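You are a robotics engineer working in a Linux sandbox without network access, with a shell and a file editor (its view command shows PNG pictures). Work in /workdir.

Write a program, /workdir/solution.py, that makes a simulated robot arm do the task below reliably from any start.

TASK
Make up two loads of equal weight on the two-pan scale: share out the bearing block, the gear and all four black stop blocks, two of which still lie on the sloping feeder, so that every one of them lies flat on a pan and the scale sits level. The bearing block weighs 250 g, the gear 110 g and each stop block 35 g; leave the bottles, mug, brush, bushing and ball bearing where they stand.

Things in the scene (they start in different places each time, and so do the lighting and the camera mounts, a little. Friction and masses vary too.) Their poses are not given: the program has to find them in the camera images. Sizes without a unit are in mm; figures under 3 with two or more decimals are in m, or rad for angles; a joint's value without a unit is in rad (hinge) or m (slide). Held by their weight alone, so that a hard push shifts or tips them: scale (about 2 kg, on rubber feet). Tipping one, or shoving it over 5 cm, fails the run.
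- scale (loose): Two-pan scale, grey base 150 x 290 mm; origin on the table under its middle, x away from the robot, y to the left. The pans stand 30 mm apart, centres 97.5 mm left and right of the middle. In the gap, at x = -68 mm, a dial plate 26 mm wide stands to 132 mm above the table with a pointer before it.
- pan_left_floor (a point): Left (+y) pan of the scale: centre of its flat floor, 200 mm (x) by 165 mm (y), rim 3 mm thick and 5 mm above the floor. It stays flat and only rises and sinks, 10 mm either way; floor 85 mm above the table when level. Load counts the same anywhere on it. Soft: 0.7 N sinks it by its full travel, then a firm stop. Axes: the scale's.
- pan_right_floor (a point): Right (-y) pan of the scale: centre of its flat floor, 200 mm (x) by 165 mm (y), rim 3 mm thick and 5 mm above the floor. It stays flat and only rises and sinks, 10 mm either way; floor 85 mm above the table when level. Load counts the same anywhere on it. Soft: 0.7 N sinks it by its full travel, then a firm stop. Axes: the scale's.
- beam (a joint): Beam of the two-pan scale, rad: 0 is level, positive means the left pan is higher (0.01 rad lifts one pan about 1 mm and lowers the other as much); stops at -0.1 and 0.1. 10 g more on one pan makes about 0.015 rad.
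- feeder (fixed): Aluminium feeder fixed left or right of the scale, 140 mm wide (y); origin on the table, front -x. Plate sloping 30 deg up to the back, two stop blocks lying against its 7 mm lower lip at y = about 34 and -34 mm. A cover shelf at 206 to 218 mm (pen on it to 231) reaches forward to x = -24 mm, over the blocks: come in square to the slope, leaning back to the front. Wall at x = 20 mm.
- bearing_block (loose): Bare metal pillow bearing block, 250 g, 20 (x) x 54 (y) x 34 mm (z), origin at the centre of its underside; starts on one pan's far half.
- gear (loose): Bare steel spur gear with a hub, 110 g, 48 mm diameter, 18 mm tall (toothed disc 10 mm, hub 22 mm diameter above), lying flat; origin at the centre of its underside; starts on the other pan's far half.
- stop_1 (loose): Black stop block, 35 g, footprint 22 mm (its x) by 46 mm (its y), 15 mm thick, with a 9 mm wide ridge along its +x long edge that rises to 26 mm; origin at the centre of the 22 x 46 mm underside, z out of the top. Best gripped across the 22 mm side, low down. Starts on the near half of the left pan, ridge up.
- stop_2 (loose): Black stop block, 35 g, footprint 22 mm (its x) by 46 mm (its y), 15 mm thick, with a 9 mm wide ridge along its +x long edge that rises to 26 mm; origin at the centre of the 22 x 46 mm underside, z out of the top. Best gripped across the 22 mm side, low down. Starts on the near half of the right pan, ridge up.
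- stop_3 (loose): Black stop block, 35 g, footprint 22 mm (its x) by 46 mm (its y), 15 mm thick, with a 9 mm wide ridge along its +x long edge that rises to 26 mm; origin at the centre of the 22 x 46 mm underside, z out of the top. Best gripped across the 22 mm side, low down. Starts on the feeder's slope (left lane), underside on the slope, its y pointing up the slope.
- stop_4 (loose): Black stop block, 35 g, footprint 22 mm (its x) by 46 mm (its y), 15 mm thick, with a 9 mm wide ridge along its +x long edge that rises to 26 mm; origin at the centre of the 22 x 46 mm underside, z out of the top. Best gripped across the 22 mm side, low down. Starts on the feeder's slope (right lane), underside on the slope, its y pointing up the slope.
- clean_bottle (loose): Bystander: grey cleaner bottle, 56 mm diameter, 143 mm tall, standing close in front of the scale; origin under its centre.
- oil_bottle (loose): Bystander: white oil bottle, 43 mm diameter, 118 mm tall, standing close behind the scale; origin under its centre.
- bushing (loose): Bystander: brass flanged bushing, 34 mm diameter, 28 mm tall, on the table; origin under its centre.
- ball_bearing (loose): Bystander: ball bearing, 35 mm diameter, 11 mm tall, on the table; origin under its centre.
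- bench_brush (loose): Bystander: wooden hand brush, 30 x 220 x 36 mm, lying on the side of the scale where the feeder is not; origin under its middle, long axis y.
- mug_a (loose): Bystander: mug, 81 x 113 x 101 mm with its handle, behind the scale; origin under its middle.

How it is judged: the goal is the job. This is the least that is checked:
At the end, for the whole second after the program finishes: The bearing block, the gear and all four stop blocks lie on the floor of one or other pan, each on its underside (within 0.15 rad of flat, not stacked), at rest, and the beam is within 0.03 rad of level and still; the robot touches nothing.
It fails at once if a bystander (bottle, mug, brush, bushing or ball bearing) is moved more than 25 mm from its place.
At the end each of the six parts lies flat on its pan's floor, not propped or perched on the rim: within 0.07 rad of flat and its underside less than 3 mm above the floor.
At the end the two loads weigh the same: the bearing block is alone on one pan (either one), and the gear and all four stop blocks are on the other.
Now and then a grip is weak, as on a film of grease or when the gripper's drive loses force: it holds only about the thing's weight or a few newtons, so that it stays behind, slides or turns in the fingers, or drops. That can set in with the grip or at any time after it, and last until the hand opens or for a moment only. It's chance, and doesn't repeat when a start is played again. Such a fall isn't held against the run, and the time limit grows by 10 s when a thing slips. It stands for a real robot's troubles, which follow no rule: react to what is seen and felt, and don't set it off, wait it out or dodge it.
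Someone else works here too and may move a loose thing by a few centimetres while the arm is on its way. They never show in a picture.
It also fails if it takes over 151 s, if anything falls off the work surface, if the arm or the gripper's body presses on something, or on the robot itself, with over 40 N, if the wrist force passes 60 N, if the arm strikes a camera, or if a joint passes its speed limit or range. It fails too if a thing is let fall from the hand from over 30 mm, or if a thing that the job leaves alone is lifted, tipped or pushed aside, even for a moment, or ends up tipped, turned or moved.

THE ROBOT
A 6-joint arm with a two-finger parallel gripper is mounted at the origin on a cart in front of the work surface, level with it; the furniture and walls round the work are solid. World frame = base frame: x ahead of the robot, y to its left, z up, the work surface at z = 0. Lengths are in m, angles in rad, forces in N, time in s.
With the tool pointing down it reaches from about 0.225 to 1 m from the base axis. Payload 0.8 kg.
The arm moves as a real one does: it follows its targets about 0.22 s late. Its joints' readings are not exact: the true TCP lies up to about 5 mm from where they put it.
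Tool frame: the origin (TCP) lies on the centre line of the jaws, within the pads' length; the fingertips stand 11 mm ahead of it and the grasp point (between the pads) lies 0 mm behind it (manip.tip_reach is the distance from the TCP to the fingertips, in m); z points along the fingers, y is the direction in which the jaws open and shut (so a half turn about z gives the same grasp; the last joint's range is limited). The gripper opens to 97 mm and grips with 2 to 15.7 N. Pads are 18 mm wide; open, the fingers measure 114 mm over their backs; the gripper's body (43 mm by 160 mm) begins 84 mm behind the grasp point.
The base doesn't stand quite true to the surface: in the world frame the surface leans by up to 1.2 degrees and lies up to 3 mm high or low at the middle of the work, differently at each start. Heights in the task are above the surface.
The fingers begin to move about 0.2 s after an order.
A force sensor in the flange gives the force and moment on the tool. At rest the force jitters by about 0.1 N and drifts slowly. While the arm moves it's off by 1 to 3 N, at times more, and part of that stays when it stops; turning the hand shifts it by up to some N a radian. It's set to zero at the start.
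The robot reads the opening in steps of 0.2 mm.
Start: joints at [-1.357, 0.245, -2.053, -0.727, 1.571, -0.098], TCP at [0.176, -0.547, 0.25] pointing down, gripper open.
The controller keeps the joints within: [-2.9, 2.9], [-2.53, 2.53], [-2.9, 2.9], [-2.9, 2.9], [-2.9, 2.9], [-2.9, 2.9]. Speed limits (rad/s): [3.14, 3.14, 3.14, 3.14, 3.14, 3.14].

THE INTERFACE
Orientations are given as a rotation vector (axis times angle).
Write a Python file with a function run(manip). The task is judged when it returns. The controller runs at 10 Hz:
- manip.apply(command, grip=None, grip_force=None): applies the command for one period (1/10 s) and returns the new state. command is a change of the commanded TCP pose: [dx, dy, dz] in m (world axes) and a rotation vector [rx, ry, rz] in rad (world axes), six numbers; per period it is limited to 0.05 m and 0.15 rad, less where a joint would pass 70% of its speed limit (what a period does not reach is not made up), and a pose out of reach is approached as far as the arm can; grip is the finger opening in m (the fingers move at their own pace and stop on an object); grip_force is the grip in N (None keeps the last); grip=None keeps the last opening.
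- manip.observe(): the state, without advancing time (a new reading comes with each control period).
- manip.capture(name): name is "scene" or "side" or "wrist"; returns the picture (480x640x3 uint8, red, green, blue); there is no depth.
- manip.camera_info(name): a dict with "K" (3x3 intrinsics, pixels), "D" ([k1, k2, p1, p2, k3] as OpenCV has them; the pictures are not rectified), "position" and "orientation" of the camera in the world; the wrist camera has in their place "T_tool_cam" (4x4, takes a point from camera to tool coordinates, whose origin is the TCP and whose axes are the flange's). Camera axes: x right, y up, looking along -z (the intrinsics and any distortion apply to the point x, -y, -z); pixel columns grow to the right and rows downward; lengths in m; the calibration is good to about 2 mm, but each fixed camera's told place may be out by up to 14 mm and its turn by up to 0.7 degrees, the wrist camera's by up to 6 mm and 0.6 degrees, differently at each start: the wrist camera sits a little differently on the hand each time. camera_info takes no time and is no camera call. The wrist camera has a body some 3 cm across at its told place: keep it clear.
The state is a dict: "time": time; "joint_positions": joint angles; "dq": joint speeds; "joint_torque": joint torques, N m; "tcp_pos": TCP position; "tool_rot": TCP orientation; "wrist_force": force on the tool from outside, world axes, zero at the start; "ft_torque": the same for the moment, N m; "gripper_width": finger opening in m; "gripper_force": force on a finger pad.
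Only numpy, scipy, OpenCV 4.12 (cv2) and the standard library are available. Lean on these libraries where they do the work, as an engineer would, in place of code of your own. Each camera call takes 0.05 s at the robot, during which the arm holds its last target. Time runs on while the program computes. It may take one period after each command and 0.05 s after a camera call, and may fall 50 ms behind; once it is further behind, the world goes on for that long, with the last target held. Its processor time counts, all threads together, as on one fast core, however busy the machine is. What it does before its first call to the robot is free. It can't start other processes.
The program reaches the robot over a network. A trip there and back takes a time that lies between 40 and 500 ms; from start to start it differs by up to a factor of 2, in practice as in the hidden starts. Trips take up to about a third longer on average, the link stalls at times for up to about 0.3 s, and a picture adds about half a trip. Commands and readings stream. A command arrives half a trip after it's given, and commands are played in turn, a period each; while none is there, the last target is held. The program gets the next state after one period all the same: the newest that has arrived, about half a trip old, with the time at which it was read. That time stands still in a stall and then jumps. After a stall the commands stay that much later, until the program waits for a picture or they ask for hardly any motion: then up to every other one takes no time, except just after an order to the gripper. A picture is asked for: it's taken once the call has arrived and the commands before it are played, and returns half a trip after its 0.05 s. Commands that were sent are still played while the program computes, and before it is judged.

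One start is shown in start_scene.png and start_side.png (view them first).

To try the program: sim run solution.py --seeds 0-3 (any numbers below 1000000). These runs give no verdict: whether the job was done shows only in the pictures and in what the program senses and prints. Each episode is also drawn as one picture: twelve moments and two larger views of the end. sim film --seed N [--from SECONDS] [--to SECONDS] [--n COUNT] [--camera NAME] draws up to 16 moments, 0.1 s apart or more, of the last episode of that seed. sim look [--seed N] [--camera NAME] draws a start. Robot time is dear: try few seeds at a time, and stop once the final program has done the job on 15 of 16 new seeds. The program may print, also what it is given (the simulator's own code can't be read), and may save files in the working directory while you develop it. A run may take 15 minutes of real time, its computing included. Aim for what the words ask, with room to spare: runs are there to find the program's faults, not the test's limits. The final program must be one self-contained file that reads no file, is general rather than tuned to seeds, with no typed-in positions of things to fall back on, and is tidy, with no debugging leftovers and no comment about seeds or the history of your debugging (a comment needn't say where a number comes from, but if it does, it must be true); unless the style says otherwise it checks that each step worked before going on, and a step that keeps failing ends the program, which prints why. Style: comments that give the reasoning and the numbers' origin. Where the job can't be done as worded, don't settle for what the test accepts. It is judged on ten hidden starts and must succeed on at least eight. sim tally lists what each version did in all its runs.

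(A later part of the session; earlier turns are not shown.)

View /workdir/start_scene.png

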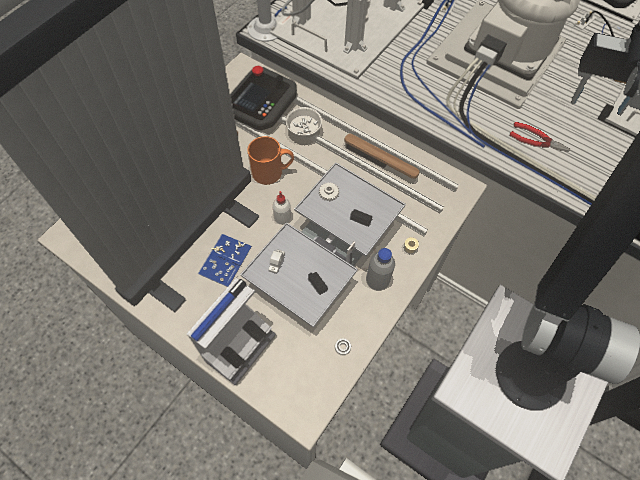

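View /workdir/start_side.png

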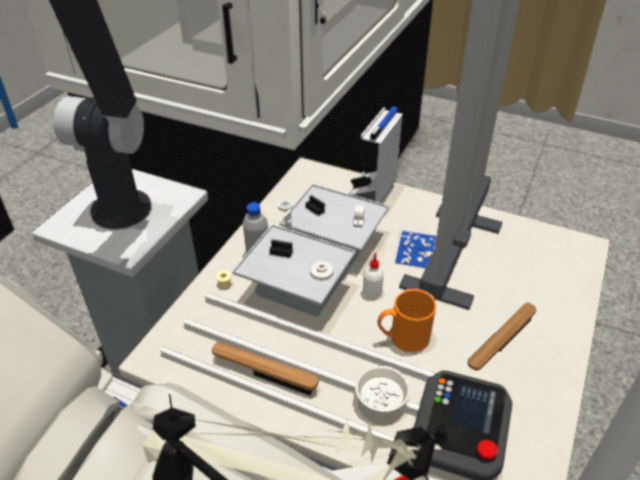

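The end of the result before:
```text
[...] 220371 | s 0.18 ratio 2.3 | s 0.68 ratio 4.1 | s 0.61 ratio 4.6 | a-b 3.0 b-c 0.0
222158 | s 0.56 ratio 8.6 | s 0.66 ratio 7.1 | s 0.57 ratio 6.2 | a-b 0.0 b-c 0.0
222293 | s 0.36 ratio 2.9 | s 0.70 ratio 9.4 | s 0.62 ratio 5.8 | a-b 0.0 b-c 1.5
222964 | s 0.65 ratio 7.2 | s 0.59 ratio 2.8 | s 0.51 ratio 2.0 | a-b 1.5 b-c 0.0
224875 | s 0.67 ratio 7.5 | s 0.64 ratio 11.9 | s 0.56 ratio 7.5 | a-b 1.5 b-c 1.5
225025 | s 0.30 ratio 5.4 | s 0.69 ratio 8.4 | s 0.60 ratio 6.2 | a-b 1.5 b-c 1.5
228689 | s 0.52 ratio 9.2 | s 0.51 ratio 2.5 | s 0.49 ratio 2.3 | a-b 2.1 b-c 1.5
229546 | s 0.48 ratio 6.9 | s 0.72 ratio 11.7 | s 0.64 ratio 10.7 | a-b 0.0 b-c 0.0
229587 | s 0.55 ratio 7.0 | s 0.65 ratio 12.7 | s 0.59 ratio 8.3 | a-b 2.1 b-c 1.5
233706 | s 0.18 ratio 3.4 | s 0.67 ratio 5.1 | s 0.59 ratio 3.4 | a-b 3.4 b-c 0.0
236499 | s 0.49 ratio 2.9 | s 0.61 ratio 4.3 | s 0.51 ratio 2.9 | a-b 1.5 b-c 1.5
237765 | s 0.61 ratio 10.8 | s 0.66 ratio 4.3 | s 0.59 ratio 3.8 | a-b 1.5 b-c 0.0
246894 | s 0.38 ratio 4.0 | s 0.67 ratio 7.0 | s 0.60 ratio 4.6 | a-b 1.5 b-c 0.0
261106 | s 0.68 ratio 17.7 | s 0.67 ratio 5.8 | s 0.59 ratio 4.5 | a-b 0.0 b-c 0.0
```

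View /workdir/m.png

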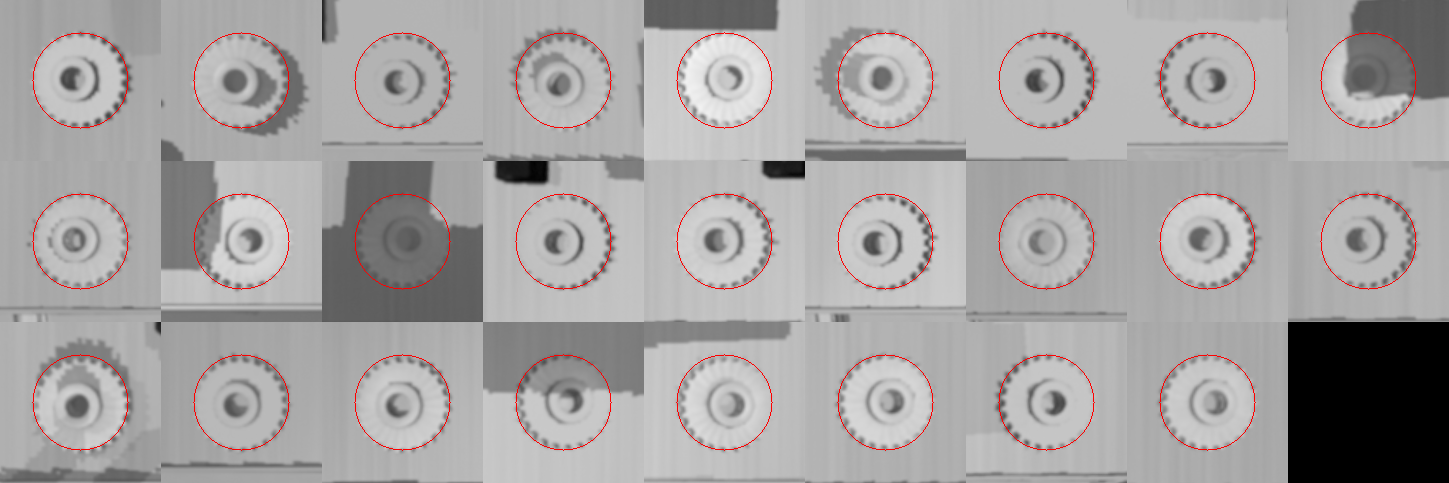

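```bash
cd /workdir && grep -n "^def \|^class \|    def " solution.py && sed -n '/^def find_metal/,/^def [a-z_]*(/p' solution.py; cat t8.py; cat mk.py; sim tally | tail -30
```

```bash
cd /workdir && sed -n 1,620p solution.py
```

```text
33:class Failure(Exception):
39:def pose(position=(0, 0, 0), rotvec=(0, 0, 0)):
46:def transform(T, points):
53:def grid(*axes):
57:def heading_of(T):
61:def turn_between(A, B):
82:def stop_solid(x_low, height, chamfer):
106:def resting(rotvec):
125:def pan_frame(scale, beam, side):
134:def sample(image, uv):
138:class View:
141:    def __init__(self, picture, info, camera):
156:    def project(self, points):
160:    def hit(self, uv, frame, height=0.0):
166:    def paint(self, mask, solids, margin):
172:    def covered(self, blocks, margin):
178:    def sees(self, points):
181:    def top_view(self, image, frame, half, step):
190:def match_shape(top, step, shape, half, yaws):
210:def ringed(distance, gap, width):
215:def box_distance(x, y, half):
226:def find_edges(image, uv, normals, reach):
237:def fit_edges(model, sigma, reaches):
253:        def misses(x):
257:        def residuals(x):
267:def outline(project, solids):
290:def calibrate_camera(picture, info, opening):
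297:    def shift(x):
300:    def model(x):
316:def search_scale(view, around, span):
322:    def pans(x, y):
329:def search_feeder(view, scale):
348:def fit_scale(view, scale, beam, sigma, reaches):
352:    def state(x):
355:    def model(x):
391:def find_metal(view, pan, blocks, gear):
429:def fit_block(view, guess, axes, sigma, reaches=(7, 4, 2, 2)):
435:    def place(x):
438:    def model(x):
458:def dark_blobs(view, surfaces, known):
499:def apart(A, B):
503:def is_upright(block, within=0.2):
507:def merit(block):
516:def best_fit(view, guesses, surface, sigma):
526:def darkest_box(view, surface, known):
538:def find_blocks(view, surfaces, known, sigma):
542:    def accept(block, support):
572:def hand_coordinates(T):
580:def hand_poses(coordinates):
588:def can_turn_to(T):
592:def shifted(T, offset):
596:class Arm:
600:    def __init__(self, manip):
609:    def resync(self):
615:    def width(self):
618:    def squeeze(self):
622:    def step(self, target):
632:    def wait(self, periods):
636:    def move(self, *legs):
649:    def close(self):
659:    def open(self, opening):
663:    def lower(self, goal, above, by_feel):
681:    def picture(self):
687:    def look(self, picture=None):
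699:    def skin(self, opening, held=None):
712:def block_skin(T):
717:def obstacle(frame, xs, ys, zs, margin):
723:def clearance(poses, skin, obstacles):
734:def find_small_bystander(view, block):
766:class Job:
767:    def __init__(self, manip):
779:    def say(self, text):
784:    def pan(self, side):
787:    def pans(self):
790:    def set_scale(self, scale, beam):
799:    def settled_beam(self, added=None):
806:    def surfaces(self):
812:    def parts(self, without=None, margin=5):
823:    def fixtures(self):
834:    def floors(self, without=None):
846:    def in_place(self, block):
856:    def route(self, start, goal):
883:    def travel(self, goal):
886:    def vantage(self, position, heading):
892:    def sidestep(self):
896:    def survey_pose(self):
903:    def get_bearings(self):
927:    def locate_scale(self, view):
937:    def locate_parts(self, view):
950:    def survey(self):
957:    def hide_load(self, view):
961:    def look_off_the_pans(self, hand):
969:    def look_at_feeder(self):
981:    def search_table(self):
990:    def next_block(self):
1010:    def look_again(self, block, earlier, view):
1035:    def forget(self, block):
1039:    def look_in_hand(self, view):
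1056:    def pan_unchanged(self, view, side):
1082:    def grasps(self, block, rest):
1114:    def plan_grasp(self, block):
1130:    def free_spots(self, held, side, lie):
1151:    def plan_place(self, held, start):
1172:    def plan_stopover(self, held):
1192:    def pick(self, block):
1236:    def abandon_grip(self, normal, why):
1243:    def carry(self, lift):
1279:    def set_down(self, hand, side):
1289:    def finished(self):
1301:    def run(self):
1321:def run(manip):
def find_metal(view, pan, blocks, gear):
    """The gear, or else the bearing block, on a pan: (score, pose).

    Bare metal is warmer in hue than the pan, is brighter, and has fine edges of its own.
    Each of these fails in some light or shadow, so all three are added up."""
    step, border = 1.5 * MM, 30
    frame = pan @ pose([0, 0, 10 * MM])
    half = PAN_HALF - 9 * MM
    covered, grey, blueness = (view.top_view(image, frame, half, step)
                               for image in (view.covered(blocks, 8), view.grey, view.blueness))
    free = covered == 0
    if free.mean() < 0.1:
        return 0.0, pan
    grey = cv2.GaussianBlur(grey, (0, 0), 0.8)
    warmth = np.median(blueness[free]) - blueness
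    shine = grey / np.percentile(grey[free], 80) - 1
    texture = cv2.blur(abs(np.log((cv2.medianBlur(grey, 5) + 20) / (grey + 20))), (3, 3))
    metal = (np.clip(warmth / 0.03, -0.5, 1) + np.clip(shine / 0.08, 0, 1) + np.clip(texture / 0.02, 0, 1)) / 3
    plain = np.median(metal[free])
    metal = np.pad(np.where(free, metal, plain), border, constant_values=plain)
    if gear:
        score, T = match_shape(metal, step, lambda x, y: ringed(np.hypot(x, y) - 24 * MM, 2 * MM, 8 * MM),
                               [border * step] * 2, [0])
    else:
        score, T = match_shape(metal, step,
                               lambda x, y: ringed(box_distance(x, y, [10 * MM, 27 * MM]), 2 * MM, 8 * MM),
                               [border * step] * 2, np.arange(0, 180, 10) * DEG)
    return score, pan @ T


# Priors for fit_block: shifts and turns in the frame of what carries the block.
LYING_FLAT = [0.05, 0.05, 1 * MM, 0.005, 0.005, 2]
LYING_CLOSE_UP = [0.05, 0.05, 6 * MM, 0.02, 0.02, 2]
LYING_ANYHOW = [0.05, 0.05, 0.015, 0.6, 0.6, 2]
AS_GRIPPED = [0.01, 0.004, 0.001, 0.01, 0.01, 0.03]
BETWEEN_PADS = [0.03, 0.004, 0.015, 0.03, 1, 0.03]


def fit_block(view, guess, axes, sigma, reaches=(7, 4, 2, 2)):
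import pickle
from solution import *
D=pickle.load(open('metal.pkl','rb'))
def maps(view,pan,blocks):
    step=1.5*MM;frame=pan@pose([0,0,10*MM]);half=PAN_HALF-9*MM
    covered=view.hidden.copy()
    for b in blocks: view.paint(covered,[transform(b.pose,STOP_CORNERS)],6)
    free=view.top_view(covered,frame,half,step)==0
    rgb=cv2.GaussianBlur(view.top_view(view.rgb,frame,half,step),(0,0),.8);grey=rgb.mean(2)
    b=view.top_view(view.blueness,frame,half,step)
    warm=np.clip((np.median(b[free])-b)/.03,-.5,1)
    shine=np.clip((grey/np.percentile(grey[free],80)-1)/.08,0,1)
    tex=np.clip(cv2.blur(abs(np.log((cv2.medianBlur(grey,5)+20)/(grey+20))),(3,3))/.02,0,1)
    hue=rgb/(grey[...,None]+5);tint=np.clip(norm(hue-np.median(hue[free],axis=0),axis=2)/.03,0,1)
    return free,dict(warm=warm,shine=shine,tex=tex,tint=tint)
def run(m,free,gear):
    step=1.5*MM;md=np.median(m[free]);m=np.pad(np.where(free,m,md),30,constant_values=md)
    f=(lambda m:match_shape(m,step,lambda x,y:ringed(np.hypot(x,y)-24*MM,2*MM,8*MM),[30*step]*2,[0])) if gear else (lambda m:match_shape(m,step,lambda x,y:ringed(box_distance(x,y,[10*MM,27*MM]),2*MM,8*MM),[30*step]*2,np.arange(0,180,10)*DEG))
    s,T=f(m);c=(T[:2,3]/step+np.array(m.shape)//2).astype(int);m2=m.copy();cv2.circle(m2,(int(c[1]),int(c[0])),22,float(md),-1)
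    return s,f(m2)[0],T[:2,3]
W={'old':dict(tint=1,shine=1,tex=1),'w+s+t':dict(warm=1,shine=1,tex=1),'2w+s+t':dict(warm=1.5,shine=.75,tex=.75),'warm':dict(warm=3)}
R={k:[] for k in W};ims=[];seen=set()
for f,i,v,pan,bl,g in D:
    free,M=maps(v,pan,bl)
    for k,w in W.items(): R[k].append((f,g,*run(sum(M[a]*b for a,b in w.items())/3,free,g)))
    if g and f not in seen:
        seen.add(f);ims.append(np.vstack([np.clip(M[a]*170+85,0,255) for a in M]).astype('u1'))
cv2.imwrite('m.png',np.hstack(ims))
for k,r in R.items():
  for g in(True,False):
    x=[a for a in r if a[1]==g];s=np.array([a[2] for a in x]);s2=np.array([a[3] for a in x])
    dev=[norm(a[4]-np.median([b[4] for b in x if b[0]==a[0]],axis=0)) for a in x]
    print(k,g,'min score %.2f  min ratio %.1f  max dev %.1f'%(s.min(),(s/s2).min(),max(dev)*1e3),x[np.argmin(s)][0])
# collect (view, pan, blocks, gear) of every find_metal call on survey pictures
import glob,pickle,io,contextlib
import solution as S
from solution import *
out=[]
for f in sorted(glob.glob('d/r*.pkl')):
    d=pickle.load(open(f,'rb'))
    from replay import Fake
    j=Job(Fake(d))
    with contextlib.redirect_stdout(io.StringIO()): j.get_bearings()
    for i,(n,im,st) in enumerate(d['shots']):
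        if n=='wrist' and np.linalg.norm(st['tcp_pos']-j.survey_pose()[:3,3])<.012 and st['gripper_width']>.03:
            j.arm.state=st;j.arm.pose=pose(st['tcp_pos'],st['tool_rot']);v=j.arm.look(im)
            try: j.locate_scale(v);j.locate_parts(v)
            except Failure as e: print(f,i,e)
            for p in j.pans(): out.append((f,i,v,p.frame,list(j.blocks),p.name==j.target))
pickle.dump(out,open('metal.pkl','wb'));print(len(out))
versions 1-6: 10 runs
version 7, dev.py: 1 runs, on seeds 7; peak wrist force 4 N, highest fall 76 mm, largest shift of a thing to be left alone 0 mm
version 8, dev.py: 1 runs, on seeds 5; peak wrist force 10 N, highest fall 18 mm, largest shift of a thing to be left alone 0 mm
version 9, dev.py: 1 runs, on seeds 5; peak wrist force 24 N, highest fall 14 mm, largest shift of a thing to be left alone 0 mm
version 10, dev.py: 1 runs, on seeds 8; peak wrist force 23 N, highest fall 22 mm, largest shift of a thing to be left alone 0 mm
version 11, dev.py: 6 runs, on seeds 9-14; peak wrist force 4 N, highest fall 0 mm, largest shift of a thing to be left alone 0 mm
version 12, dev.py: 8 runs, on seeds 15-22; peak wrist force 5 N, highest fall 0 mm, largest shift of a thing to be left alone 0 mm
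version 13, dev.py: 1 runs, on seeds 19; peak wrist force 4 N, highest fall 0 mm, largest shift of a thing to be left alone 0 mm
version 14, dev.py: 1 runs, on seeds 23; peak wrist force 4 N, highest fall 35 mm, largest shift of a thing to be left alone 0 mm
version 15, dev.py: 1 runs, on seeds 24; peak wrist force 8 N, highest fall 26 mm, largest shift of a thing to be left alone 0 mm
version 16, dev.py: 3 runs, on seeds 25-27; peak wrist force 6 N, highest fall 0 mm, largest shift of a thing to be left alone 0 mm
version 17, dev.py: 1 runs, on seeds 8; peak wrist force 4 N, highest fall 34 mm, largest shift of a thing to be left alone 0 mm
version 18, dev.py: 1 runs, on seeds 5; peak wrist force 4 N, highest fall 22 mm, largest shift of a thing to be left alone 0 mm
The program as it stands hasn't run.
```

```text
"""Share six parts out over a two-pan scale so that it sits level.

250 g = 110 g + 4 x 35 g is the only equal split, so the bearing block and the gear stay
where they are and every stop block that is not lying flat on the gear's pan is taken there.

The program works in rounds: survey the scale, pick one block that is not yet in place, set
it down on a free spot.  Each round starts from new pictures, so a block that slipped, fell
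or was moved by someone is just the subject of a later round.

Poses come from fitting 3-D models to edges in the wrist camera's pictures; the scene camera
only says where to look.  Lengths are in m and poses are 4 x 4 matrices.  The things' sizes
are the task's, or where marked "measured" were taken from wrist pictures of the cell;
envelopes and margins are generous estimates.
"""
import contextlib
import itertools
from collections import namedtuple

import cv2
import numpy as np
from numpy.linalg import inv, norm
from scipy.ndimage import map_coordinates
from scipy.optimize import least_squares
from scipy.spatial.transform import Rotation

cv2.setNumThreads(1)    # processor time counts for all threads together

MM = 1e-3
DEG = np.pi / 180
UP = np.array([0.0, 0.0, 1.0])


class Failure(Exception):
    """A step did not work; the next round may try again."""


# ---------------------------------------------------------------------------- geometry

def pose(position=(0, 0, 0), rotvec=(0, 0, 0)):
    T = np.eye(4)
    T[:3, :3] = cv2.Rodrigues(np.asarray(rotvec, float))[0]
    T[:3, 3] = position
    return T


def transform(T, points):
    """Points moved by one pose, or by each of a stack of poses."""
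    points = np.asarray(points, float)
    moved = np.atleast_2d(points) @ np.swapaxes(T[..., :3, :3], -1, -2) + T[..., None, :3, 3]
    return moved[..., 0, :] if points.ndim == 1 else moved


def grid(*axes):
    return np.array(list(itertools.product(*axes)), float)


def heading_of(T):
    return np.arctan2(T[1, 0], T[0, 0])


def turn_between(A, B):
    return Rotation.from_matrix(A[:3, :3].T @ B[:3, :3]).magnitude()


# ---------------------------------------------------------------------------- the things

PAN_HALF = np.array([100, 82.5]) * MM
PAN_Y, PAN_LEVEL, PAN_TRAVEL = 97.5 * MM, 85 * MM, 10 * MM
RIM_WIDTH, RIM_HEIGHT = 3 * MM, 5 * MM
BEAM_STOP, BEAM_PER_GRAM = 0.1, 0.0015
BEARING_GRAMS, GEAR_GRAMS, STOP_GRAMS, STOP_COUNT = 250, 110, 35, 4
LEFT, RIGHT = 1, -1

# In the feeder's frame (measured): the slope, with its origin midway between the two
# blocks' origins, and the middle of the blue part of the pen.
SLOPE = pose([-29 * MM, 0, 60 * MM], [0, -30 * DEG, 0])
PEN_CENTRE = np.array([-1, 17, 225]) * MM
PEN_SIZE = np.array([14, 105]) * MM
LANE_SPACING = 68 * MM


def stop_solid(x_low, height, chamfer):
    """Corners of one convex part of a stop block, with the measured chamfers.

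    Without them a block looks 3 % too small, which would put it 6 mm too far away."""
    half_x, half_y, end, corner = 10.6, 22.6, 2.2, 1.3
    x_low = max(x_low, -half_x)
    points = []
    for s in (1, -1):
        points += [(x_low, s * (half_y - end), height),
                   (half_x - chamfer, s * (half_y - end), height)]
        for x, inward, top in ((x_low, 1, height), (half_x, -1, height - chamfer)):
            points += [(x, s * (half_y - corner), z) for z in (0.2, top)]
            points += [(x + inward * corner, s * half_y, z) for z in (0.2, height - end)]
    return np.array(points) * MM


STOP_SOLIDS = [stop_solid(-11, 15, 0), stop_solid(2, 26, 2.5)]      # body, ridge
STOP_CORNERS = np.vstack([grid([-11, 11], [-23, 23], [0, 15]),
                          grid([2, 11], [-23, 23], [26])]) * MM
STOP_SKIN = np.vstack([grid([-11, 0, 11], [-23, -8, 8, 23], [0, 15]),
                       grid([2, 11], [-23, 0, 23], [26])]) * MM
STOP_CENTRE = np.array([1.5, 0, 10.5]) * MM      # centroid of the L-shaped section


def resting(rotvec):
    """A stop block turned by rotvec, lying on z = 0 with its centroid over the origin."""
    T = pose(rotvec=rotvec)
    T[:2, 3] = -transform(T, STOP_CENTRE)[:2]
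    T[2, 3] = -transform(T, STOP_CORNERS)[:, 2].min()
    return T


# The ways a block can lie, best first: upright, on either side, on either end, and upside
# down (leaning on the ridge and the body's edge, or on the ridge alone).
RESTS = [resting(np.array(r) * DEG) for r in
         ([0, 0, 0], [0, 90, 0], [0, -90, 0], [90, 0, 0], [-90, 0, 0], [0, -140, 0], [0, 180, 0])]

# A flat patch that a block may lie on: frame with z along its normal, half extents.
Surface = namedtuple("Surface", "name frame half")
# A block as seen; support is the share of its outline that has an edge under it.
Block = namedtuple("Block", "pose support surface")


def pan_frame(scale, beam, side):
    return scale @ pose([0, side * PAN_Y, PAN_LEVEL + side * PAN_TRAVEL * beam / BEAM_STOP])


# ---------------------------------------------------------------------------- pictures

FLIP = np.diag([1.0, -1, -1, 1])      # the interface's camera axes -> OpenCV's


def sample(image, uv):
    return map_coordinates(image, [uv[..., 1], uv[..., 0]], order=1, mode="nearest")


class View:
    """An undistorted picture with its camera's pose."""

    def __init__(self, picture, info, camera):
        self.K, self.camera = info["K"], camera
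        maps = cv2.initUndistortRectifyMap(self.K, info["D"], None, self.K,
                                           picture.shape[1::-1], cv2.CV_32FC1)
        self.rgb = cv2.remap(picture, *maps, cv2.INTER_LINEAR,
                             borderMode=cv2.BORDER_REPLICATE).astype(np.float32)
        red, green, blue = cv2.split(self.rgb)
        self.grey = (red + green + blue) / 3
        self.log_grey = np.log(self.grey + 20)
        # Blueness hardly changes in shadow.  The pans are bluer than the table and than
        # the bare metal parts, and the finger pads much bluer still.
        self.blueness = cv2.GaussianBlur((blue - red) / (blue + red + 20), (0, 0), 0.7)
        self.hidden = np.pad(np.zeros(np.subtract(self.grey.shape, 20), np.uint8), 10,
                             constant_values=1)

    def project(self, points):
        h = transform(inv(self.camera), points) @ self.K.T
        return h[..., :2] / h[..., 2:]

    def hit(self, uv, frame, height=0.0):
        """Where a pixel's ray meets the plane z = height of a frame, in that frame."""
        T = inv(frame) @ self.camera
        ray = T[:3, :3] @ inv(self.K) @ [uv[0], uv[1], 1]
        return T[:3, 3] + ray * (height - T[2, 3]) / ray[2]

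    def paint(self, mask, solids, margin):
        for solid in solids:
            hull = cv2.convexHull(self.project(solid).round().astype(np.int32))
            cv2.fillConvexPoly(mask, hull, 1)
            cv2.polylines(mask, [hull], True, 1, 2 * margin)

    def covered(self, blocks, margin):
        """Mask of what is hidden by the hand or by the given blocks."""
        mask = self.hidden.copy()
        self.paint(mask, [transform(b.pose, solid) for b in blocks for solid in STOP_SOLIDS], margin)
        return mask

    def sees(self, points):
        return sample(self.hidden, self.project(points).round()) == 0

    def top_view(self, image, frame, half, step):
        """The image laid out on a frame's xy plane: rows along x, columns along y."""
        nx, ny = np.round(np.asarray(half) / step).astype(int)
        x, y = np.mgrid[-nx:nx + 1, -ny:ny + 1] * step
        uv = self.project(transform(frame, np.c_[x.ravel(), y.ravel(), 0 * x.ravel()]))
        return cv2.remap(image, uv.reshape(*x.shape, 2).astype(np.float32), None,
                         cv2.INTER_LINEAR, borderMode=cv2.BORDER_REPLICATE)


def match_shape(top, step, shape, half, yaws):
    """Best place for a pattern in a top view: (score, pose in the top view's frame).

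    shape(x, y) is 1 where the picture should be high, -1 where low and 0 elsewhere; the
    score is the mean of the first part less the mean of the second."""
    nx, ny = np.round(np.asarray(half) / step).astype(int)
    x, y = np.mgrid[-nx:nx + 1, -ny:ny + 1] * step
    best = (-np.inf, None)
    for yaw in yaws:
        c, s = np.cos(yaw), np.sin(yaw)
        sign = shape(c * x + s * y, c * y - s * x)
        weights = (sign > 0) / np.sum(sign > 0) - (sign < 0) / np.sum(sign < 0)
        scores = cv2.matchTemplate(top.astype(np.float32), weights.astype(np.float32), cv2.TM_CCORR)
        _, score, _, (col, row) = cv2.minMaxLoc(scores)
        if score > best[0]:
            offset = (np.array([row, col]) - np.array(scores.shape) // 2) * step
            best = (score, pose([*offset, 0], yaw * UP))
    return best


def ringed(distance, gap, width):
    """Pattern for match_shape from a signed distance: the inside against a ring round it."""
    return (distance < 0) * 1.0 - ((distance > gap) & (distance < gap + width))


def box_distance(x, y, half):
    return np.maximum(abs(x) - half[0], abs(y) - half[1])


# ---------------------------------------------------------------------------- edge fitting

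# Model points that should lie on edges.  pixels(x) projects them for the parameters x, and
# the image should rise by more than `rise` along their normals.
Edges = namedtuple("Edges", "pixels normals image rise fine_image", defaults=[None])


def find_edges(image, uv, normals, reach):
    """The steepest rise within reach pixels along each normal: (place, rise over 2 pixels)."""
    t = np.arange(-reach - 1, reach + 1.01, 0.5)
    profile = sample(image, uv[:, None] + t[:, None] * normals[:, None])
    rise, t = profile[:, 4:] - profile[:, :-4], t[2:-2]
    peak = np.clip(np.argmax(rise * np.exp(-0.5 * (t / reach) ** 2), axis=1), 1, len(t) - 2)
    a, b, c = (rise[np.arange(len(uv)), peak + k] for k in (-1, 0, 1))
    between = np.clip((a - c) / np.minimum(2 * (a - 2 * b + c), -1e-6), -1, 1)
    return uv + (t[peak] + 0.5 * between)[:, None] * normals, b


def fit_edges(model, sigma, reaches):
    """Pull model(x), a list of Edges, onto the picture, from x = 0 with a prior of sigma.

    Returns x and the support: the share of model points that end on an edge."""
    x, sigma = np.zeros(len(sigma)), np.asarray(sigma)
    for reach in reaches:
        matches, total = [], 0
        for edges in model(x):
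            found, rise = find_edges(edges.image, edges.pixels(x), edges.normals, reach)
            if edges.fine_image is not None:
                found, _ = find_edges(edges.fine_image, found + 0.5 * edges.normals, edges.normals, 2)
            matches.append((edges, found, rise > edges.rise))
            total += len(found)
        if sum(strong.sum() for _, _, strong in matches) < 12:
            return x, 0.0

        def misses(x):
            return np.concatenate([np.sum((e.pixels(x) - found) * e.normals, axis=1)[strong]
                                   for e, found, strong in matches])

        def residuals(x):
            # Large misses count only linearly, as they are mostly wrong edges.  The prior
            # counts threefold because neighbouring edge points share their errors.
            miss = misses(x)
            return np.r_[miss / (1 + (miss / 0.7) ** 2) ** 0.25, 3 * x / sigma]

        x = least_squares(residuals, x, x_scale="jac", max_nfev=5).x
    return x, np.sum(abs(misses(x)) < 1.2) / total


def outline(project, solids):
    """Points every 3 pixels round the silhouette of convex solids, and outward normals."""
    corners = [project(solid).astype(np.float32) for solid in solids]
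    rings = [cv2.convexHull(uv, returnPoints=False)[:, 0] for uv in corners]
    points, normals = [], []
    for k, (solid, uv, ring) in enumerate(zip(solids, corners, rings)):
        others = [corners[j][rings[j]] for j in range(len(solids)) if j != k]
        for a, b in zip(ring, np.roll(ring, -1)):
            along = uv[b] - uv[a]
            length = float(norm(along))
            if length < 5:
                continue
            normal = np.array([along[1], -along[0]]) / length
            for t in np.linspace(2 / length, 1 - 2 / length, int(length / 3)):
                outside = tuple(map(float, uv[a] + t * along + normal))
                if all(cv2.pointPolygonTest(other, outside, False) < 0 for other in others):
                    points.append(solid[a] + t * (solid[b] - solid[a]))
                    normals.append(normal)
    return np.reshape(points, (-1, 3)), np.reshape(normals, (-1, 2))


# ---------------------------------------------------------------------------- finding things

def calibrate_camera(picture, info, opening):
    """The wrist camera's true pose on the hand, from where the two pads show.

    The told pose may be 6 mm out, more than the fingertips' clearance above a pan."""
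    told = info["T_tool_cam"] @ FLIP
    view = View(picture, info, told)

    def shift(x):
        return told @ pose(x[:3], x[3:]) @ inv(told)

    def model(x):
        sets = []
        for side in (1, -1):
            # The blue part of a pad (measured).
            pad = grid([-8.4, 8.4], side * (opening / 2 / MM + np.array([0.1, 2.95])), [-39.2, 10.5]) * MM
            points, normals = outline(lambda p: view.project(transform(inv(shift(x)), p)), [pad])
            sets.append(Edges(lambda x, p=points: view.project(transform(inv(shift(x)), p)),
                              normals, -view.blueness, 0.03))
        return sets

    x, support = fit_edges(model, [0.03] * 3 + [0.7 * DEG] * 3, (25, 15, 8, 4, 2))
    if support < 0.5:
        raise Failure("the finger pads were not found in the wrist picture")
    return shift(x) @ told


def search_scale(view, around, span):
    """Rough pose of the scale within span of a frame: two blue pans on a warmer table."""
    step, half = 4 * MM, np.array([0.18, 0.23])
    top = view.top_view(view.blueness, around @ pose([0, 0, PAN_LEVEL + RIM_HEIGHT]), half + span, step)
    top = np.clip(top, *np.percentile(top, [10, 80]))      # vivid things must not outvote grey pans

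    def pans(x, y):
        sign = ringed(box_distance(x, abs(y) - PAN_Y, PAN_HALF), 0, 25 * MM)
        return sign * (abs(y) > PAN_Y - PAN_HALF[1])

    return around @ match_shape(top, step, pans, half, np.arange(-24, 25, 2) * DEG)[1]


def search_feeder(view, scale):
    """Rough pose of the feeder, from the blue pen on its shelf, on either side of the scale."""
    step, half = 2 * MM, np.array([0.05, 0.08])
    red, green, blue = cv2.split(view.rgb)
    vivid = np.clip((blue - np.maximum(red, green)) / (blue + 20) / 0.25, 0, 1)
    found = []
    for side in (LEFT, RIGHT):
        # The search spans 0.2 to 0.4 m from the scale's middle; the pans end at 0.18 m.
        frame = pose(scale[:3, 3] + [0, side * 0.3, PEN_CENTRE[2]])
        top = view.top_view(vivid, frame, half + [0.13, 0.1], step)
        score, pen = match_shape(top, step, lambda x, y: ringed(box_distance(x, y, PEN_SIZE / 2), 0, 12 * MM),
                                 half, np.arange(-24, 25, 2) * DEG)
        found.append((score, frame @ pen @ pose(-PEN_CENTRE)))
    score, feeder = max(found, key=lambda f: f[0])
    if score < 0.35:
        raise Failure("the feeder was not found in the scene picture")
    return feeder


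def fit_scale(view, scale, beam, sigma, reaches):
    """Refine the scale's pose and beam angle on the pans' rims: (scale, beam, support)."""
    pivot = pose([0, 0, PAN_LEVEL])

    def state(x):
        return scale @ pivot @ pose(x[:3], x[3:6]) @ inv(pivot), beam + x[6]

    def model(x):
        sets = []
        for side in (LEFT, RIGHT):
            frame = pan_frame(*state(x), side)
            eye = transform(inv(frame), view.camera[:3, 3])
            lines = {"colour": [], "inner": [], "outer": []}
            for axis, sign in itertools.product((0, 1), (1, -1)):
                out, along = sign * np.eye(3)[axis], np.eye(3)[1 - axis]
                rim = (np.linspace(-0.93, 0.93, 24)[:, None] * PAN_HALF[1 - axis] * along
                       + PAN_HALF[axis] * out + RIM_HEIGHT * UP)
                # Upright walls are darker than the rim's top.  Seen from within, the inner
                # wall shows and the rim ends against the table; from without, the outer wall.
                if eye @ out < PAN_HALF[axis]:
                    kinds = [("inner", rim - RIM_WIDTH * out)]
                    if not (axis == 1 and sign == -side):
                        kinds.append(("colour", rim))
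                else:
                    kinds = [("outer", rim)]
                for kind, points in kinds:
                    a, b, c = view.project(transform(frame, [points[0], points[-1], points[0] + 0.01 * out]))
                    normal = np.array([b[1] - a[1], a[0] - b[0]]) / norm(b - a)
                    normal *= np.sign(normal @ (c - a)) * (1 if kind == "inner" else -1)
                    lines[kind] += [np.r_[p, normal] for p in points[view.sees(transform(frame, points))]]
            for kind, rows in lines.items():
                if rows:
                    rows = np.array(rows)
                    image, rise = (view.blueness, 0.005) if kind == "colour" else (view.log_grey, 0.04)
                    sets.append(Edges(lambda x, p=rows[:, :3], s=side:
                                      view.project(transform(pan_frame(*state(x), s), p)),
                                      rows[:, 3:], image, rise))
        return sets

    x, support = fit_edges(model, sigma, reaches)
    return (*state(x), support)


def find_metal(view, pan, blocks, gear):
    """The gear, or else the bearing block, on a pan: (score, pose).

    Bare metal is warmer in hue than the pan, is brighter, and has fine edges of its own.
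    Each of these fails in some light or shadow, so all three are added up."""
    step, border = 1.5 * MM, 30
    frame = pan @ pose([0, 0, 10 * MM])
    half = PAN_HALF - 9 * MM
    covered, grey, blueness = (view.top_view(image, frame, half, step)
                               for image in (view.covered(blocks, 8), view.grey, view.blueness))
    free = covered == 0
    if free.mean() < 0.1:
        return 0.0, pan
    grey = cv2.GaussianBlur(grey, (0, 0), 0.8)
    warmth = np.median(blueness[free]) - blueness
    shine = grey / np.percentile(grey[free], 80) - 1
    texture = cv2.blur(abs(np.log((cv2.medianBlur(grey, 5) + 20) / (grey + 20))), (3, 3))
    metal = (np.clip(warmth / 0.03, -0.5, 1) + np.clip(shine / 0.08, 0, 1) + np.clip(texture / 0.02, 0, 1)) / 3
    plain = np.median(metal[free])
    metal = np.pad(np.where(free, metal, plain), border, constant_values=plain)
    if gear:
        score, T = match_shape(metal, step, lambda x, y: ringed(np.hypot(x, y) - 24 * MM, 2 * MM, 8 * MM),
                               [border * step] * 2, [0])
    else:
        score, T = match_shape(metal, step,
                               lambda x, y: ringed(box_distance(x, y, [10 * MM, 27 * MM]), 2 * MM, 8 * MM),
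                               [border * step] * 2, np.arange(0, 180, 10) * DEG)
    return score, pan @ T


# Priors for fit_block: shifts and turns in the frame of what carries the block.
LYING_FLAT = [0.05, 0.05, 1 * MM, 0.005, 0.005, 2]
LYING_CLOSE_UP = [0.05, 0.05, 6 * MM, 0.02, 0.02, 2]
LYING_ANYHOW = [0.05, 0.05, 0.015, 0.6, 0.6, 2]
AS_GRIPPED = [0.01, 0.004, 0.001, 0.01, 0.01, 0.03]
BETWEEN_PADS = [0.03, 0.004, 0.015, 0.03, 1, 0.03]


def fit_block(view, guess, axes, sigma, reaches=(7, 4, 2, 2)):
    """Refine a stop block's pose on its dark silhouette: (pose, support)."""
    frame = axes.copy()
    frame[:3, 3] = transform(guess, STOP_CENTRE)
    local = inv(frame) @ guess

    def place(x):
        return frame @ pose(x[:3], x[3:]) @ local

    def model(x):
        points, normals = outline(lambda p: view.project(transform(place(x), p)), STOP_SOLIDS)
        seen = view.sees(transform(place(x), points))
        if seen.sum() < 0.4 * len(seen):
            return []
        # The logarithm prefers the block's edge to its shadow's, but is biased to the
        # dark side, so the place is then taken from the plain grey values.
        return [Edges(lambda x: view.project(transform(place(x), points[seen])),
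                      normals[seen], view.log_grey, 0.13, view.grey)]

    x, support = fit_edges(model, sigma, reaches)
    return place(x), support


# Directions in the picture, and every way of lying at every 10 degrees of yaw.
FAN = np.array([[np.cos(a), np.sin(a)] for a in np.arange(24) * 15 * DEG])
LIES = np.array([pose(rotvec=yaw * UP) @ rest for rest in RESTS for yaw in np.arange(36) * 10 * DEG])
LIE_CORNERS = transform(LIES, np.vstack(STOP_SOLIDS))


def dark_blobs(view, surfaces, known):
    """Block-sized dark patches, with the poses that would give such a patch.

    A glint can make a block nearly as bright as a shadow, so several thresholds are tried.
    Returns (misfit, surface, poses) for each patch, best first."""
    taken = view.covered(known, 1)
    blobs = []
    for level in np.percentile(view.grey[::4, ::4], 75) * np.array([0.14, 0.22, 0.3, 0.38, 0.46, 0.56, 0.68]):
        mask = ((view.grey < level) & (taken == 0)).astype(np.uint8)
        mask = cv2.morphologyEx(mask, cv2.MORPH_OPEN, cv2.getStructuringElement(cv2.MORPH_ELLIPSE, (7, 7)))
        for contour in cv2.findContours(mask, cv2.RETR_LIST, cv2.CHAIN_APPROX_SIMPLE)[0]:
            area = -cv2.contourArea(contour, oriented=True)      # holes come out negative
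            if area < 250 or area < 0.75 * cv2.contourArea(cv2.convexHull(contour)):
                continue
            uv = np.array(cv2.minAreaRect(contour)[0])
            surface = next((s for s in surfaces
                            if np.all(abs(view.hit(uv, s.frame, 0.012)[:2]) < s.half + 6 * MM)), None)
            if surface is None:
                continue
            frame = surface.frame @ pose(view.hit(uv, surface.frame, 0.012) * [1, 1, 0])
            pixel = transform(inv(view.camera), frame[:3, 3])[2] / view.K[0, 0]
            if not 400 < area * (pixel / MM) ** 2 < 2600:
                continue
            # Compare how far patch and model reach in each direction, less a common shift.
            corners = view.project(transform(frame, LIE_CORNERS.reshape(-1, 3))).reshape(len(LIES), -1, 2)
            gap = (contour[:, 0] @ FAN.T).max(axis=0) + 1 - (corners @ FAN.T).max(axis=1)
            shift = gap @ FAN * 2 / len(FAN)
            misfit = (np.sqrt(np.mean((gap - shift @ FAN.T) ** 2, axis=1)) * pixel).reshape(len(RESTS), -1)
            dips = np.flatnonzero((misfit <= np.roll(misfit, 1, 1)) & (misfit <= np.roll(misfit, -1, 1)))
            misfit[0] -= 0.6 * MM      # upright is much the likeliest
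            order = dips[np.argsort(misfit.flat[dips])]
            if misfit.flat[order[0]] < 3 * MM:
                poses = [surface.frame @ pose(view.hit(uv + shift[i], surface.frame, 0.012) * [1, 1, 0]) @ LIES[i]
                         for i in order[:8]]
                blobs.append((misfit.flat[order[0]], surface, poses))
    return sorted(blobs, key=lambda blob: blob[0])


SURE, LIKELY = 0.85, 0.7      # support of a block that lies as supposed / that is a block at all


def apart(A, B):
    return norm(transform(A, STOP_CENTRE) - transform(B, STOP_CENTRE))


def is_upright(block, within=0.2):
    return block.pose[:3, 2] @ block.surface.frame[:3, 2] > np.cos(within)


def merit(block):
    """Support, but none for a fit that has sunk into its surface or left it sideways.
    Upright wins a close contest: only a fall leaves a block any other way."""
    corners = transform(inv(block.surface.frame) @ block.pose, STOP_CORNERS)
    if corners[:, 2].min() < -15 * MM or np.any(abs(corners[:, :2].mean(axis=0)) > block.surface.half + 3 * MM):
        return 0.0
    return block.support + 0.06 * is_upright(block)


def best_fit(view, guesses, surface, sigma):
    """The guess that fits best; stops early at an upright one that leaves no doubt."""
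    fits = []
    for guess in guesses:
        fits.append(Block(*fit_block(view, guess, surface.frame, sigma), surface))
        if fits[-1].support > 0.95 and is_upright(fits[-1]):
            break
    return max(fits, key=merit)


def darkest_box(view, surface, known):
    """Poses of an upright block on the patch that is darkest against its own surroundings."""
    step, half = 2 * MM, np.array([0.034, 0.034])
    top, covered = (view.top_view(image, surface.frame @ pose([0, 0, 15 * MM]), surface.half, step)
                    for image in (view.log_grey, view.covered(known, 4)))
    darkness = np.pad(np.where(covered, 0, np.median(top) - top), 12)
    score, T = match_shape(darkness, step,
                           lambda x, y: ringed(box_distance(x, y, [11 * MM, 23 * MM]), 2 * MM, 6 * MM),
                           half, np.arange(0, 180, 15) * DEG)
    return [surface.frame @ T @ pose(rotvec=UP * turn) for turn in (0, np.pi)] if score > 0.2 else []


def find_blocks(view, surfaces, known, sigma):
    """The stop blocks on the surfaces, other than the known ones."""
    blocks, tried = [], []

    def accept(block, support):
        new = min(merit(block), block.support) > support and all(
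            apart(block.pose, b.pose) > 15 * MM for b in [*known, *blocks])
        if new:
            blocks.append(block)
        return new

    for _, surface, guesses in dark_blobs(view, surfaces, known):
        if (all(apart(guesses[0], b.pose) > 15 * MM for b in blocks)
                and sum(apart(guesses[0], T) < 15 * MM for T in tried) < 2):
            tried.append(guesses[0])
            accept(best_fit(view, guesses[:4], surface, sigma), LIKELY)
    # A smear on the lens can grey a block so that no threshold parts it from its neighbourhood.
    for surface in surfaces:
        while surface.name != "table":
            guesses = [fit_block(view, T, surface.frame, LYING_FLAT, (12,))[0]
                       for T in darkest_box(view, surface, [*known, *blocks])]
            if not guesses or not accept(best_fit(view, guesses, surface, sigma), SURE):
                break
    return blocks


# ---------------------------------------------------------------------------- the arm

DOWN = np.diag([1.0, -1, -1])
TIP_REACH, PAD_HALF = 11 * MM, 9 * MM
MAX_HEADING = 2.1      # from the arm's own direction; keeps the last joint well within 2.9 rad
GRIP_FORCE = 15.0      # nearly all that the gripper has: the parts are rigid


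def hand_coordinates(T):
    """Position, heading and tilt (2) of the hand.  Straight lines in these coordinates
    never swing the last joint through its limit."""
    axis = np.cross(-UP, T[:3, 2])
    tilt = axis / max(norm(axis), 1e-9) * np.arccos(np.clip(-T[2, 2], -1, 1))
    return np.r_[T[:3, 3], heading_of(pose(rotvec=-tilt) @ T), tilt[:2]]


def hand_poses(coordinates):
    c = np.atleast_2d(coordinates)
    T = np.tile(np.eye(4), (len(c), 1, 1))
    turn = Rotation.from_rotvec(np.c_[c[:, 4:], np.zeros(len(c))]) * Rotation.from_rotvec(c[:, 3:4] * UP)
    T[:, :3, :3], T[:, :3, 3] = turn.as_matrix() @ DOWN, c[:, :3]
    return T


def can_turn_to(T):
    return abs(hand_coordinates(T)[3] - np.arctan2(T[1, 3], T[0, 3])) < MAX_HEADING


def shifted(T, offset):
    return pose(offset) @ T


class Arm:
    FAST, CARRY, GENTLE = 0.3, 0.25, 0.06      # m/s
    TURN_RATE = 0.9      # rad/s; with the travel's share, no joint nears the 2.2 at which it is throttled

    def __init__(self, manip):
        self.manip = manip
        self.info = manip.camera_info("wrist")
        self.mount = self.info["T_tool_cam"] @ FLIP
        self.held = None      # the pose in the hand of the block that it carries
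        self.slips = 0
        self.opening = None
        self.resync()

    def resync(self):
        """At rest, take the read pose as the commanded one, so that sag does not add up."""
        self.state = self.manip.observe()
        self.pose = pose(self.state["tcp_pos"], self.state["tool_rot"])

    @property
    def width(self):
        return self.state["gripper_width"]

    def squeeze(self):
        """The newest reading of the force on a pad."""
        return self.manip.observe()["gripper_force"]
```

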